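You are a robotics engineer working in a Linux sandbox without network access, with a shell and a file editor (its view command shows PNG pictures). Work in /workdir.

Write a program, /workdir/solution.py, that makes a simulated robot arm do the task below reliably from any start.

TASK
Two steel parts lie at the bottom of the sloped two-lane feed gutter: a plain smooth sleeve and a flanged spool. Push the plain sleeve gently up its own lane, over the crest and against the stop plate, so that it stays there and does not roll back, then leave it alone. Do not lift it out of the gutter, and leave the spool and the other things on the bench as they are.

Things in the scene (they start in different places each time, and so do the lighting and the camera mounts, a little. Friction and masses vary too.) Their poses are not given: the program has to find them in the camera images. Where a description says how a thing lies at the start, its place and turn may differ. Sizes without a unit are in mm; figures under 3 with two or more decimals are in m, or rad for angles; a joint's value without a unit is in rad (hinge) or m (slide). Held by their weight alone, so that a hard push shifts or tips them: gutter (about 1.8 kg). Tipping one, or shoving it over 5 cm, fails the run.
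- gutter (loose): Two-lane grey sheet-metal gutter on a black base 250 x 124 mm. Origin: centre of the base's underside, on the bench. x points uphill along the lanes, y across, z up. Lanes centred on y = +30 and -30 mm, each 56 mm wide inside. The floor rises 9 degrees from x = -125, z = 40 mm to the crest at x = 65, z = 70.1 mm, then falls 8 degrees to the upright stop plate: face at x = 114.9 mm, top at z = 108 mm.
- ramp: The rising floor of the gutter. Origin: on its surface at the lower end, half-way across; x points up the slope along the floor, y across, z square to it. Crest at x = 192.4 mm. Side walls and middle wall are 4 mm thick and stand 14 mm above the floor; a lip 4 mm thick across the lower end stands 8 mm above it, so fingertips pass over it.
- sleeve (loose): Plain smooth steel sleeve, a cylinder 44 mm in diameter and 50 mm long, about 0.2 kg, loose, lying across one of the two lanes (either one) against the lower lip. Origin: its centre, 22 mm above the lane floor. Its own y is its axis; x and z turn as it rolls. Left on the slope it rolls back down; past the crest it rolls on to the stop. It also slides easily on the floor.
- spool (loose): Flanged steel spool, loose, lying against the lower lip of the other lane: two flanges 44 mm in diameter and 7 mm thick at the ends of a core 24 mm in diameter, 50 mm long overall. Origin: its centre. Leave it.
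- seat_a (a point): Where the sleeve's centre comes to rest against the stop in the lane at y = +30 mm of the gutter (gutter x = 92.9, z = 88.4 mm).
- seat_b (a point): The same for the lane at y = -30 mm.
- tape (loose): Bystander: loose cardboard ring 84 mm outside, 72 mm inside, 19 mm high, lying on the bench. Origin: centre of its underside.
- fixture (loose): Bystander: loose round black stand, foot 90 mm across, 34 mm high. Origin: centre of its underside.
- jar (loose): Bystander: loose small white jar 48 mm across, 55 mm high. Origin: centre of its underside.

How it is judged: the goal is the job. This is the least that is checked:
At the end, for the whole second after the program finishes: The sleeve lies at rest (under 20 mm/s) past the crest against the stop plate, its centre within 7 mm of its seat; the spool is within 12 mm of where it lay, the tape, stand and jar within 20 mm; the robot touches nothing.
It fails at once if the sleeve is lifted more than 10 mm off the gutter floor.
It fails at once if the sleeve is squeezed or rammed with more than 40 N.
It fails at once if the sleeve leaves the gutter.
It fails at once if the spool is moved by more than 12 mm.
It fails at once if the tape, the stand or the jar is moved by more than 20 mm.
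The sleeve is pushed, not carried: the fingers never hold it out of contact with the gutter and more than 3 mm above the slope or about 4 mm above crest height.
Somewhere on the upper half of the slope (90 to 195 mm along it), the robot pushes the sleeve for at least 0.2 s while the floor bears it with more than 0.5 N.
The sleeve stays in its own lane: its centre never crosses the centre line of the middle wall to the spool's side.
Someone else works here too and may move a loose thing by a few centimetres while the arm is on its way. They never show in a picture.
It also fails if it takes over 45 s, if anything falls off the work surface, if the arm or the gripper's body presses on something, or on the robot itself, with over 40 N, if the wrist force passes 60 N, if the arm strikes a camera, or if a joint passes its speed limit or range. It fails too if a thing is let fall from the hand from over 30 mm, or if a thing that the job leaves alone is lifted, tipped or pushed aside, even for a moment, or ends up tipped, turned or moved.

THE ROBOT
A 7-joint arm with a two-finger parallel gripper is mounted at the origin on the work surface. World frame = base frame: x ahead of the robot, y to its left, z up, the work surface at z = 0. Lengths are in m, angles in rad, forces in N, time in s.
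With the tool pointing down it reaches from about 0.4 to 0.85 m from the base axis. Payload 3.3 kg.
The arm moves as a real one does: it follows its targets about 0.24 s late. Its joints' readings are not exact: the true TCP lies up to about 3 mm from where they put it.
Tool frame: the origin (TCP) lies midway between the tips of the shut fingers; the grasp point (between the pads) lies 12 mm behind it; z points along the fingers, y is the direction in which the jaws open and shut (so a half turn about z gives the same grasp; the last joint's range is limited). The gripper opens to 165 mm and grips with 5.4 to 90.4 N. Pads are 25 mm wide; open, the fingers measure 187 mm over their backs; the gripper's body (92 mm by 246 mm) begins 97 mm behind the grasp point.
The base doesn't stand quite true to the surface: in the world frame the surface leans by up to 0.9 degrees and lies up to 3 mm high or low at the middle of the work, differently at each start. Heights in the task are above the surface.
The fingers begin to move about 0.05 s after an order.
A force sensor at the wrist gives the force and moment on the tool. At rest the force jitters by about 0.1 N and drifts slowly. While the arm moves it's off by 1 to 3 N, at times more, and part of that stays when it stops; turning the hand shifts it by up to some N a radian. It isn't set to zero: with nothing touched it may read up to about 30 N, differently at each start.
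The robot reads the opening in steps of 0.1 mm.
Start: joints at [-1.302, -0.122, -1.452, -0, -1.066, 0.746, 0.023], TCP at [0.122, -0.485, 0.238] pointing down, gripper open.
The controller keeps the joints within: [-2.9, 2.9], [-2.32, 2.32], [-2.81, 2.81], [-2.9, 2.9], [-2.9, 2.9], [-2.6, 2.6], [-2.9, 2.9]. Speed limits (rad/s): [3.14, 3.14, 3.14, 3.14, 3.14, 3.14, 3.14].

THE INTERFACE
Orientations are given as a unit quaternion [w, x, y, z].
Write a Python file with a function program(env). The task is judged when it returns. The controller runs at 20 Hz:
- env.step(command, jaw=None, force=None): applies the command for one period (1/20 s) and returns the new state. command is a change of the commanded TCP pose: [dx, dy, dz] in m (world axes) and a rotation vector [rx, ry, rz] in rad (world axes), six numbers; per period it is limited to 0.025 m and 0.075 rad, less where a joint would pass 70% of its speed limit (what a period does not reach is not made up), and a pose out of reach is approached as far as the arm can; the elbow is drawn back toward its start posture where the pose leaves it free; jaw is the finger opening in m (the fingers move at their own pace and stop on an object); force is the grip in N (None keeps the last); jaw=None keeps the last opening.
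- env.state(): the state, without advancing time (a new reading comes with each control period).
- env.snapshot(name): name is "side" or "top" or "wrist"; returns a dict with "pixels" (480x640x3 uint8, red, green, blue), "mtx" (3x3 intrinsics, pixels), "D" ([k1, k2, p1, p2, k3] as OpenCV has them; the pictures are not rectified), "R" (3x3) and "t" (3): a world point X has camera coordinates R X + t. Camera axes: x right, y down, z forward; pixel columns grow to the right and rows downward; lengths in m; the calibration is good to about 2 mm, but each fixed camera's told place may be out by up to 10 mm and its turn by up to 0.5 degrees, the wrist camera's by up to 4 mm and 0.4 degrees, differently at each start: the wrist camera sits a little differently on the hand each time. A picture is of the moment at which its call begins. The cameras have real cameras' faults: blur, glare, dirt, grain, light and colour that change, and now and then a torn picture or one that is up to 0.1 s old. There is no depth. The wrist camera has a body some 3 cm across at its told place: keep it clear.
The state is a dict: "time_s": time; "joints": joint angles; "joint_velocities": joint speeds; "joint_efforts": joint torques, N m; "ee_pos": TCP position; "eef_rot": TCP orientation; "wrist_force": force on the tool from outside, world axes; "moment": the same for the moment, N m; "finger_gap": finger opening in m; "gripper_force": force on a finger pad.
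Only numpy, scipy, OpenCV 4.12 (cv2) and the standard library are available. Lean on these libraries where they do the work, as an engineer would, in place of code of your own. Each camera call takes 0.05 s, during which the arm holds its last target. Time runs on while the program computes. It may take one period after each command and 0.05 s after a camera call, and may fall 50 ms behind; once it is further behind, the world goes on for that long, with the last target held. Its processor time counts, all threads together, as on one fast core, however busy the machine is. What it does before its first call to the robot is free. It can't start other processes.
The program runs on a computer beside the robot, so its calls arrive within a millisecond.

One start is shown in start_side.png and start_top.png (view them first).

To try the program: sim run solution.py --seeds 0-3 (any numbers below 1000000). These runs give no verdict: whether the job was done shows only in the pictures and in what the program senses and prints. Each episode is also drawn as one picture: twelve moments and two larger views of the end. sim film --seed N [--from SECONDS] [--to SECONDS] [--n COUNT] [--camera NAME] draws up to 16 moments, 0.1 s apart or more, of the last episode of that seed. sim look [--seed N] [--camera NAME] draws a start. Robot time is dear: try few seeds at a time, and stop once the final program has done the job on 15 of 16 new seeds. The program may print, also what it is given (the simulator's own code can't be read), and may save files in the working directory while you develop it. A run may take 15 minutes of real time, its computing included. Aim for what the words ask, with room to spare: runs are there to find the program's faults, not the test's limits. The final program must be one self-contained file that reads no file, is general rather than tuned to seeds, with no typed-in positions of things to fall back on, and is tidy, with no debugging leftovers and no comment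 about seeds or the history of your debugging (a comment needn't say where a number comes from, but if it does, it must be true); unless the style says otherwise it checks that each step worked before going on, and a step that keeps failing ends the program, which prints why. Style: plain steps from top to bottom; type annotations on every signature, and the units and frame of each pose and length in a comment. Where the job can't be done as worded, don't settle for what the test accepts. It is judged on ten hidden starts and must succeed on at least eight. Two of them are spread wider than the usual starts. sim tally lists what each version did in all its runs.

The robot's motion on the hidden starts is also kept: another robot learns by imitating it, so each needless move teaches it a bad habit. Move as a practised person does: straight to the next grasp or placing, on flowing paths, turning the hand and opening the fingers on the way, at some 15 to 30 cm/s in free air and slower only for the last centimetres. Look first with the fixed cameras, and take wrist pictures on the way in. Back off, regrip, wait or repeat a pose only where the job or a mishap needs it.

View /workdir/start_side.png

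View /workdir/start_top.png

```bash
cd /workdir; ls -la; sim --help; which python python3; python3 -c "import cv2,scipy,numpy;print(cv2.__version__,scipy.__version__,numpy.__version__)"; nproc
```

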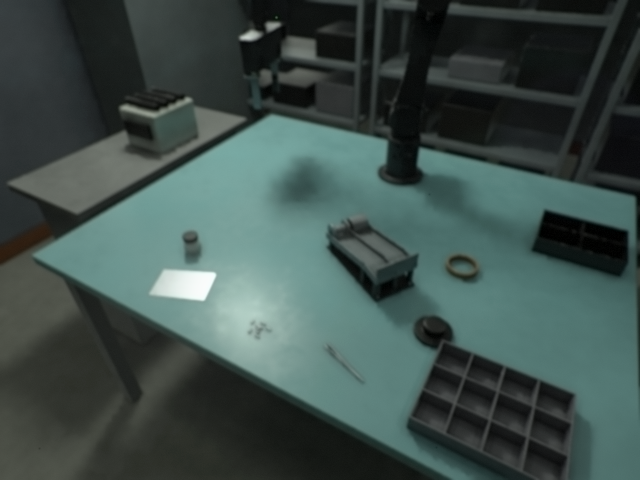

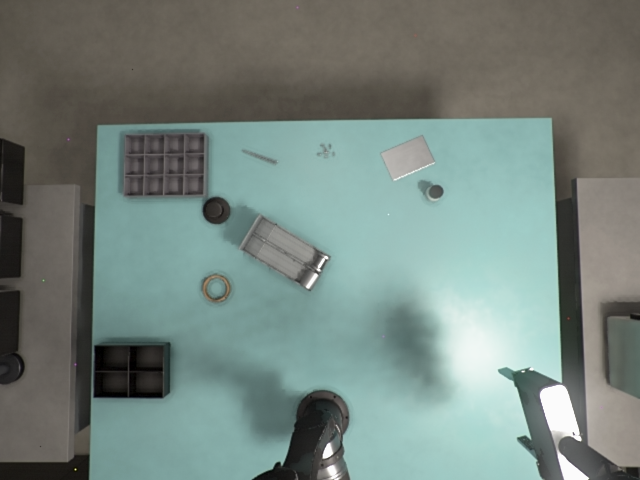

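```text
total 588
drwxr-xr-x  3 agent agent   4096 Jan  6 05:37 .
drwxr-xr-x 23 root  root    4096 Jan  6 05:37 ..
drwxr-xr-x  2 agent agent   4096 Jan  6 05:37 pics
-rw-r--r--  1 agent agent 311698 Jan  1  1970 start_side.png
-rw-r--r--  1 agent agent 272512 Jan  1  1970 start_top.png
usage: sim [-h] {run,look,film,tally} ...

positional arguments:
  {run,look,film,tally}

options:
  -h, --help            show this help message and exit
/bin/python
/bin/python3
4.12.0 1.16.1 2.3.5
4
```

```bash
cd /workdir; sim run --help; sim look --help; sim film --help; sim tally; ls pics; for s in 1 2 3 4 5 6; do sim look --seed $s --camera top; done; sim look --seed 1 --camera wrist; python -c "import matplotlib"
```

```text
usage: sim run [-h] [--seeds SEEDS] [--film] program

positional arguments:
  program

options:
  -h, --help     show this help message and exit
  --seeds SEEDS
  --film
usage: sim look [-h] [--seed SEED] [--camera CAMERA]

options:
  -h, --help       show this help message and exit
  --seed SEED
  --camera CAMERA
usage: sim film [-h] [--seed SEED] [--from START] [--to STOP] [--n N]
                [--camera CAMERA]

options:
  -h, --help       show this help message and exit
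  --seed SEED
  --from START
  --to STOP
  --n N
  --camera CAMERA
no runs yet
picture: /workdir/pics/look_1.png
picture: /workdir/pics/look_2.png
picture: /workdir/pics/look_3.png
picture: /workdir/pics/look_4.png
picture: /workdir/pics/look_5.png
picture: /workdir/pics/look_6.png
picture: /workdir/pics/look_7.png
Traceback (most recent call last):
  File "<string>", line 1, in <module>
    import matplotlib
ModuleNotFoundError: No module named 'matplotlib'
```

```bash
cd /workdir; python -c "
import cv2,numpy as np
I=[cv2.imread(f'pics/look_{i}.png') for i in range(1,8)]
print([i.shape for i in I])
cv2.imwrite('m.png',np.vstack([np.hstack(I[:3]),np.hstack(I[3:6])]))"
```

View /workdir/m.png

View /workdir/pics/look_7.png

```text
[(480, 640, 3), (480, 640, 3), (480, 640, 3), (480, 640, 3), (480, 640, 3), (480, 640, 3), (480, 640, 3)]
```

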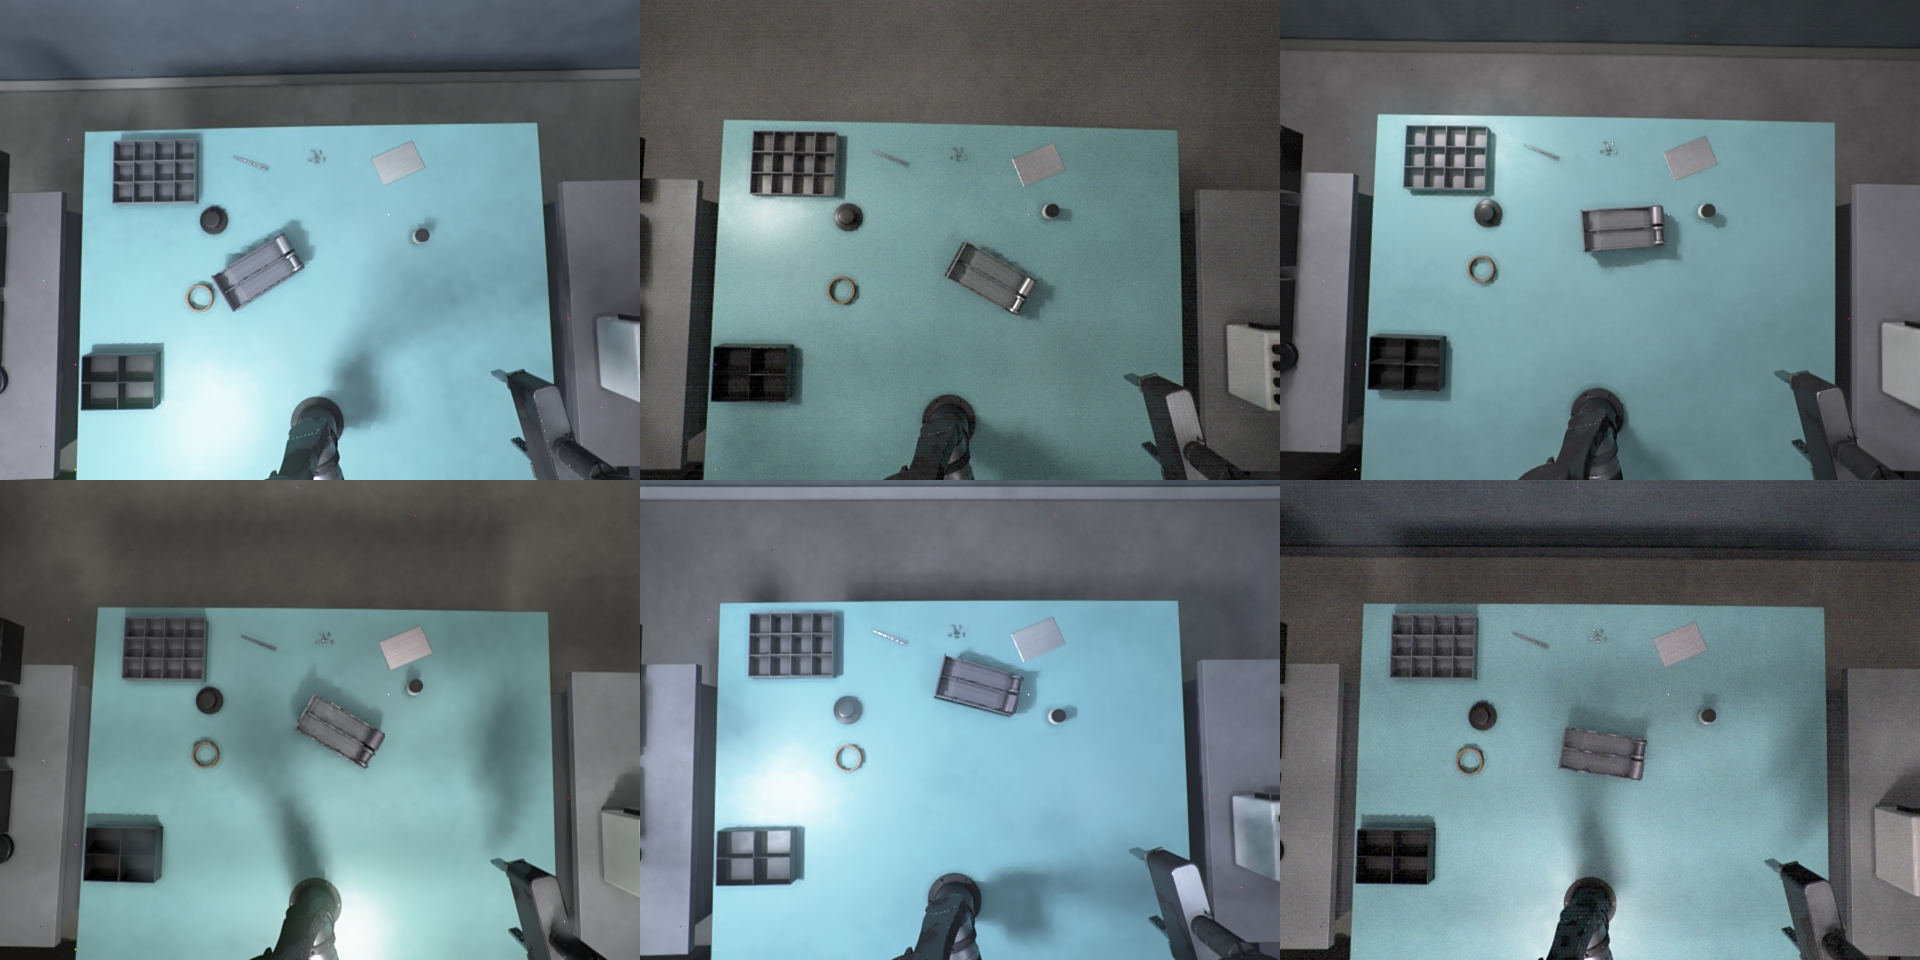

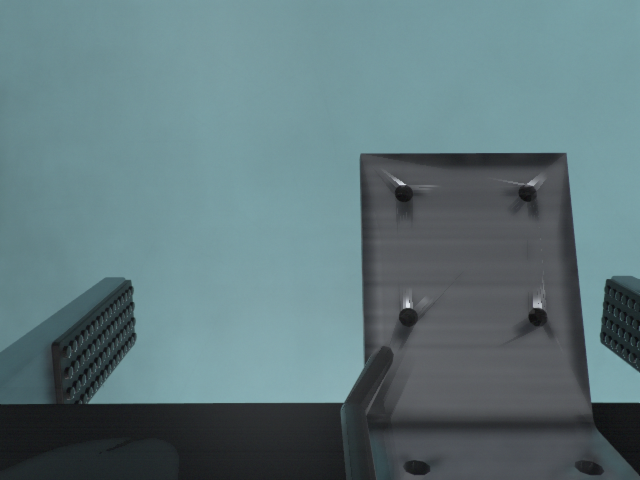

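```bash
cd /workdir; mkdir -p data; cat > probe.py <<'E'
import numpy as np, pickle, time
from scipy.spatial.transform import Rotation as Ro
def program(env):
    s=env.state(); print(s)
    d={'state':s}
    for c in ('top','side','wrist'):
        d[c]=env.snapshot(c)
        print(c,{k:np.round(v,4).tolist() for k,v in d[c].items() if k!='pixels'}, -np.array(d[c]['R']).T@d[c]['t'])
    q=s['eef_rot'];R=Ro.from_quat([*q[1:],q[0]]).as_matrix()
    w=d['wrist'];print(R); print('cam in tool',R.T@(-w['R'].T@w['t']-s['ee_pos']),R.T@w['R'].T)
    pickle.dump(d,open(f'data/p_{int(time.time()*1000)}.pkl','wb'))
E
sim run probe.py --seeds 1
```

```text
seed 1: ran (1.45 s)
  peaks (forces smoothed over 0.04 s; joint_speed as a share of its limit): {'wrist_N': 0.07, 'joint_speed': 0.0}
  printed:
    {'time_s': 0.0, 'joints': array([-1.30172357, -0.12013415, -1.45447925,  0.00173362, -1.0670957 ,
            0.74431295,  0.02444002]), 'joint_velocities': array([-0.00162777,  0.00060827,  0.00125334,  0.00173508,  0.00058618,
            0.00176175,  0.00085051]), 'joint_efforts': array([ 2.03953523e+00, -2.23426656e+01,  2.65702270e+01, -1.02802868e+00,
            2.50525223e+00,  7.37734107e-02,  2.13633826e-02]), 'ee_pos': array([ 0.12227256, -0.48392087,  0.23588263]), 'eef_rot': array([-0.00116841,  0.61538556,  0.78822305,  0.00191649]), 'wrist_force': array([ 0.86821273, -5.61252307, -2.53582189]), 'moment': array([-0.0670911 , -0.01011489, -0.01638741]), 'gripper_force': 0.0, 'finger_gap': 0.165184}
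    top {'mtx': [[390.11, 0.0, 318.37], [0.0, 389.63, 241.48], [0.0, 0.0, 1.0]], 'D': [-0.0535, 0.0622, 0.0, 0.0009, -0.0204], 'R': [[-0.0201, -0.9998, -0.0037], [-0.998, 0.0203, -0.0593], [0.0593, 0.0025, -0.9982]], 't': [0.0086, 0.5586, 1.2074]} [ 0.48610111 -0.00575856  1.23843203]
    side {'mtx': [[427.7067, 0.0, 319.5], [0.0, 427.7067, 239.5], [0.0, 0.0, 1.0]], 'D': [-0.05, 0.06, 0.0, 0.0, 0.0], 'R': [[-0.4747, 0.88, -0.014], [0.5341, 0.2754, -0.7993], [-0.6995, -0.3869, -0.6008]], 't': [0.2739, -0.2326, 1.5838]} [1.36222384 0.43583154 0.76941639]
    wrist {'mtx': [[608.6, 0.0, 311.6], [0.0, 608.6, 243.0], [0.0, 0.0, 1.0]], 'D': [0.0161, 0.0, 0.0, 0.0, 0.0], 'R': [[-0.9702, -0.2424, -0.0031], [-0.2378, 0.9491, 0.2066], [-0.0471, 0.2012, -0.9784]], 't': [0.0249, 0.4605, 0.5515]} [ 0.1596698  -0.5419496   0.44450567]
    [[-2.42598491e-01  9.70126644e-01  5.16826919e-04]
     [ 9.70117687e-01  2.42593876e-01  4.45927507e-03]
     [ 4.20068251e-03  1.58319634e-03 -9.99989924e-01]]
    cam in tool [-0.06449086  0.02253292 -0.20886038] [[ 2.01974863e-04  9.79283826e-01  2.02492341e-01]
     [-9.99998800e-01 -1.13209047e-04  1.54493947e-03]
     [ 1.53585820e-03 -2.02492410e-01  9.79282628e-01]]
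1 run
```

```bash
cd /workdir; python -c "
import cv2,numpy as np,pickle,glob
I=[cv2.imread(f'pics/look_{i}.png') for i in range(1,7)]
C=[(258,272),(350,278),(345,228),(340,250),(340,205),(322,272)]
T=[cv2.resize(i[y-60:y+60,x-60:x+60],None,fx=4,fy=4,interpolation=cv2.INTER_CUBIC) for i,(x,y) in zip(I,C)]
d=pickle.load(open(glob.glob('data/p_*')[0],'rb'))
s=cv2.resize(d['side']['pixels'][170:350,300:480,::-1],(480,480),interpolation=cv2.INTER_CUBIC)
s2=cv2.resize(cv2.imread('start_side.png')[190:310,310:430],(480,480),interpolation=cv2.INTER_CUBIC)
cv2.imwrite('m.png',np.vstack([np.hstack(T[:3]+[s]),np.hstack(T[3:6]+[s2])]))
c=d['top']
for p in [(292,250),(225,295),(258,272)]:
  n=cv2.undistortPoints(np.array([[p]],float),c['mtx'],np.array(c['D']))[0,0];r=c['R'].T@[*n,1];o=-c['R'].T@c['t'];print(o+r*(0.07-o[2])/r[2])
"; ls pics
```

View /workdir/m.png

```text
[0.53151525 0.07672927 0.07      ]
[0.40066558 0.27968591 0.07      ]
[0.46757445 0.17971995 0.07      ]
look_1.png
look_2.png
look_3.png
look_4.png
look_5.png
look_6.png
look_7.png
```

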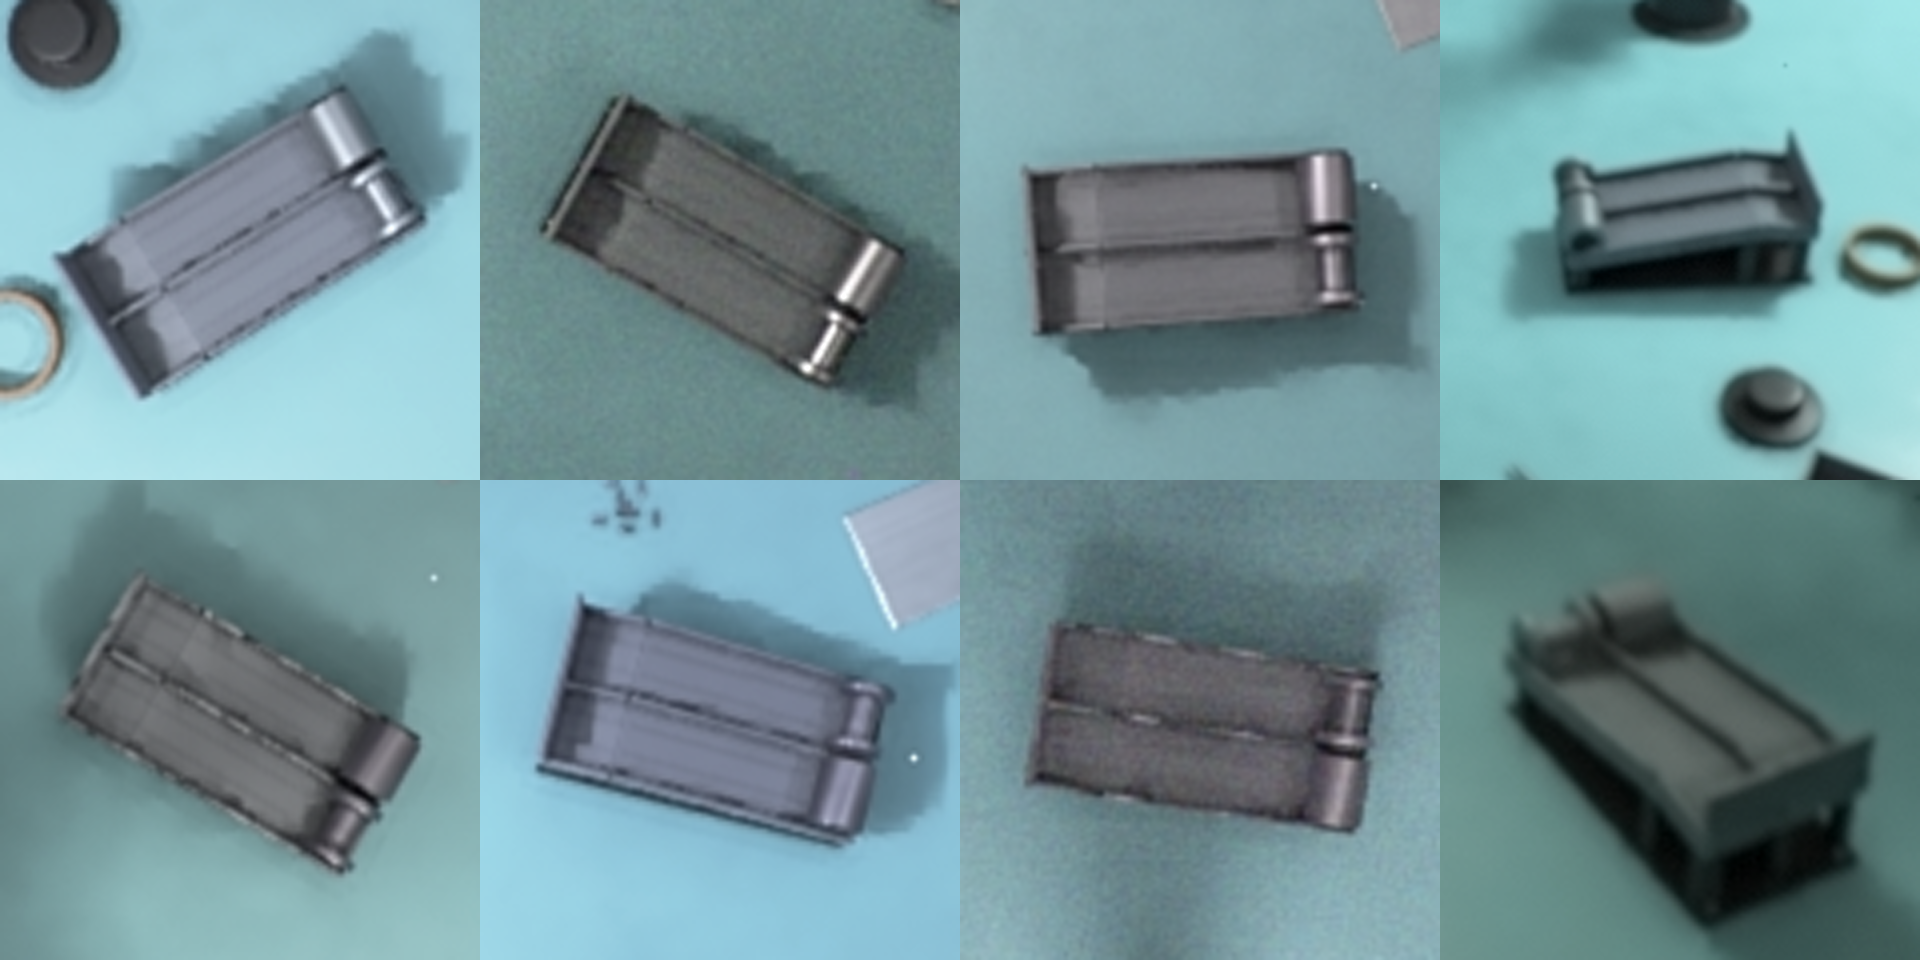

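```bash
cd /workdir; cat > probe.py <<'E'
import numpy as np, pickle, time
from scipy.spatial.transform import Rotation as Ro
def program(env):
    s=env.state(); L=[]
    def rot(s): q=s['eef_rot'];return Ro.from_quat([*q[1:],q[0]])
    cur=[s['ee_pos'].copy(),rot(s)]
    def snap(c):
        s=env.state();p=env.snapshot(c);L.append((c,s,p))
    def go(p,R,n,jaw=0):
        p0,R0=cur;rv=(R*R0.inv()).as_rotvec();u0=0
        for i in range(1,n+1):
            u=i/n;u=u*u*(3-2*u)
            env.step([*((p-p0)*(u-u0)),*(rv*(u-u0))],jaw=jaw);u0=u
        cur[:]=[p,R]
        for i in range(10): s=env.step([0]*6)
        print(s['time_s'],s['ee_pos']-p,(rot(s)*R.inv()).as_rotvec(),s['joints'],s['wrist_force'],s['finger_gap'])
    snap('top');snap('side');snap('wrist')
    a=np.radians(122.8);u=np.array([np.cos(a),np.sin(a),0]);v=np.array([-u[1],u[0],0]);c=np.array([.467,.18,0]);z=np.array([0,0,1.])
    R=Ro.from_matrix(np.c_[v,u,-z])
    go(c-.15*u+.24*z,R,60);snap('wrist');snap('side')
    go(c-.155*u+.15*z-.03*v,R,16);snap('wrist')
    go(c-.155*u+.06*z-.03*v,R,16);snap('wrist');snap('side');snap('top')
    pickle.dump(L,open(f'data/hover.pkl','wb'))
E
sim run probe.py --seeds 1; python -c "
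import cv2,numpy as np,pickle
L=pickle.load(open('data/hover.pkl','rb'));I=[p['pixels'][...,::-1] for c,s,p in L[3:]]
cv2.imwrite('m.png',np.vstack([np.hstack(I[:3]),np.hstack(I[3:6])]))"
```

View /workdir/m.png

```text
seed 1: ran (7.85 s)
  peaks (forces smoothed over 0.04 s; joint_speed as a share of its limit): {'wrist_N': 1.69, 'joint_speed': 0.27}
  printed:
    3.65 [-0.00224906 -0.0016818   0.00262166] [ 0.00054816 -0.00065831 -0.00032978] [ 1.16120193e-01 -3.98867237e-03 -1.33948348e+00  4.81263861e-04
     -1.01720415e+00  7.88176212e-01 -4.55905985e-01] [ 0.84965999 -2.85059811 -2.88214517] 0.000464
    5.05 [-0.00058495 -0.00111531  0.00334034] [ 0.00098765 -0.00495678  0.0007287 ] [ 1.31958202e-01  7.17141627e-02 -1.43491785e+00  3.29281379e-04
     -9.51226431e-01  6.78690688e-01 -4.41218211e-01] [ 0.69023051 -2.98594936 -2.42541502] 0.000464
    6.4 [ 0.00046854 -0.0019688   0.00334155] [ 0.00030718 -0.00697405 -0.00115468] [ 1.31044122e-01  1.12001525e-01 -1.56525211e+00 -6.14706398e-04
     -8.97269409e-01  5.60115588e-01 -4.40201743e-01] [ 1.15578471 -3.53688137 -1.97095416] 0.000464
seed 1 drawn, picture: /workdir/pics/film_2_1.png
1 run
```

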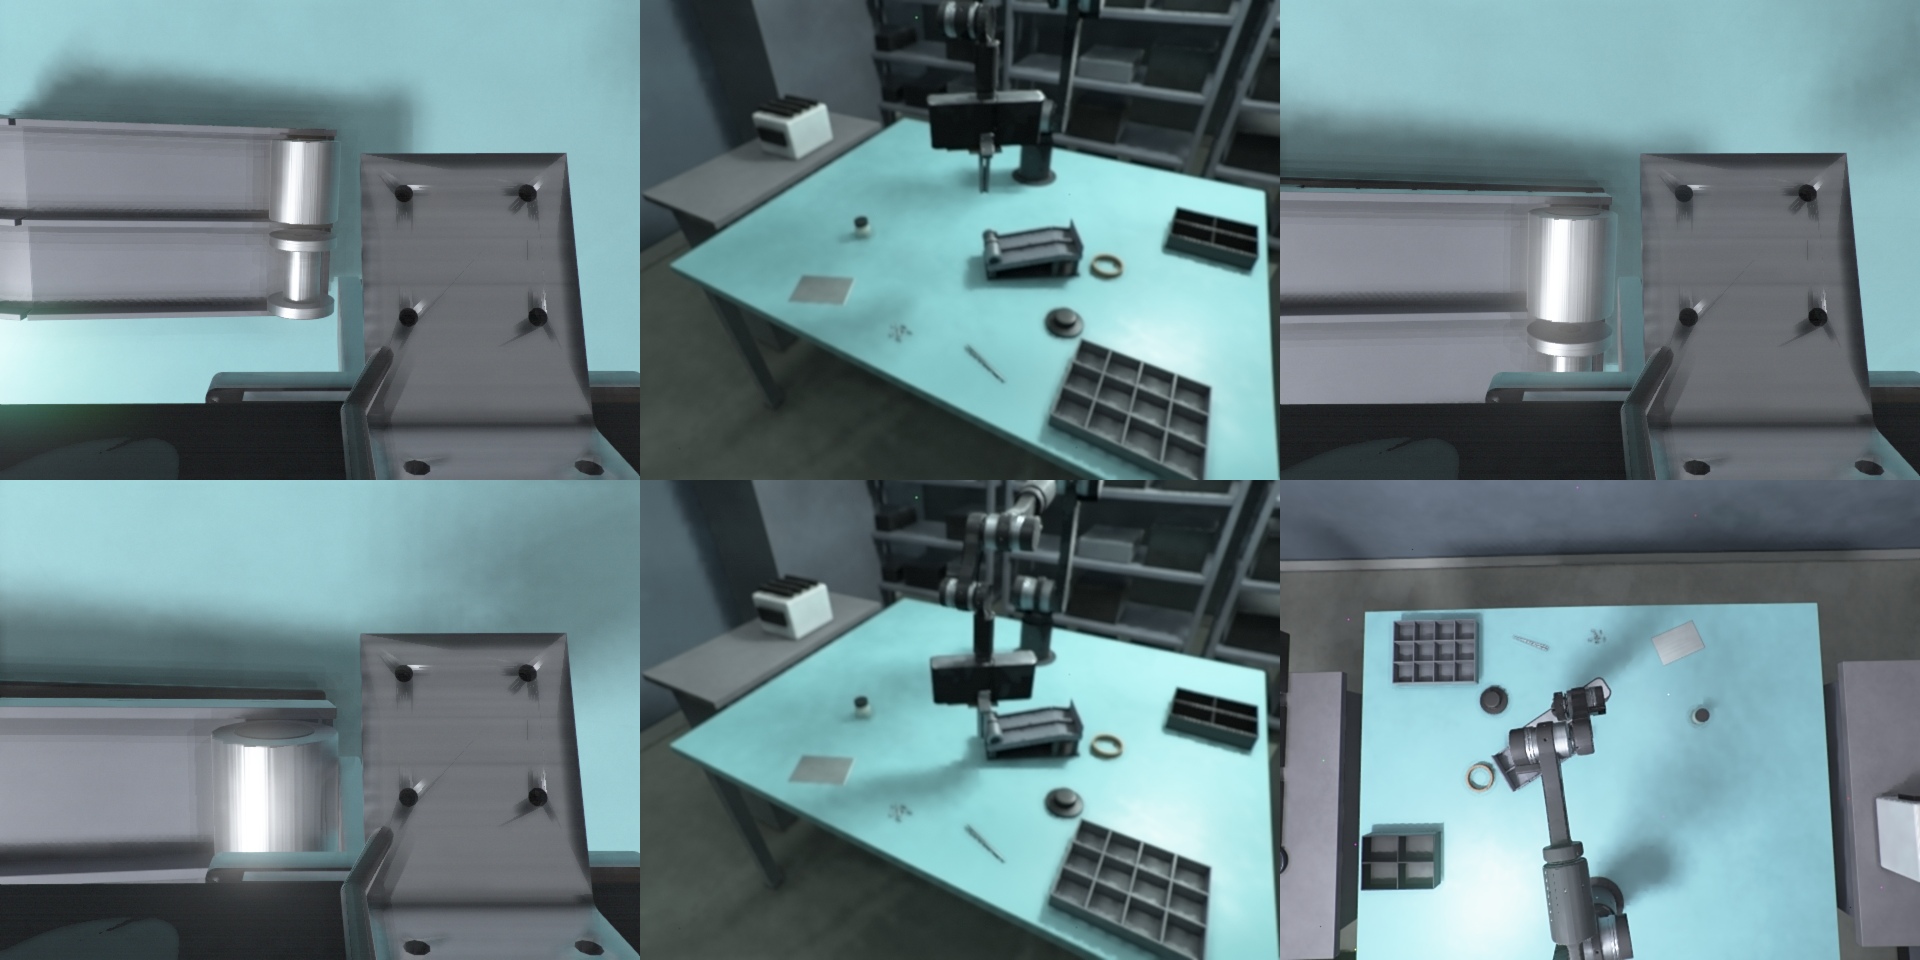

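View /workdir/pics/film_2_1.png

```bash
cd /workdir; python -c "
import cv2,numpy as np,pickle
L=pickle.load(open('data/hover.pkl','rb'));I=[p['pixels'][...,::-1] for c,s,p in L[3:]]
cv2.imwrite('m.png',np.hstack([cv2.resize(I[0][80:400,:400],None,fx=3,fy=3,interpolation=cv2.INTER_CUBIC),cv2.resize(I[1][80:240,290:400],None,fx=6,fy=6,interpolation=cv2.INTER_CUBIC)]))"
```

View /workdir/m.png

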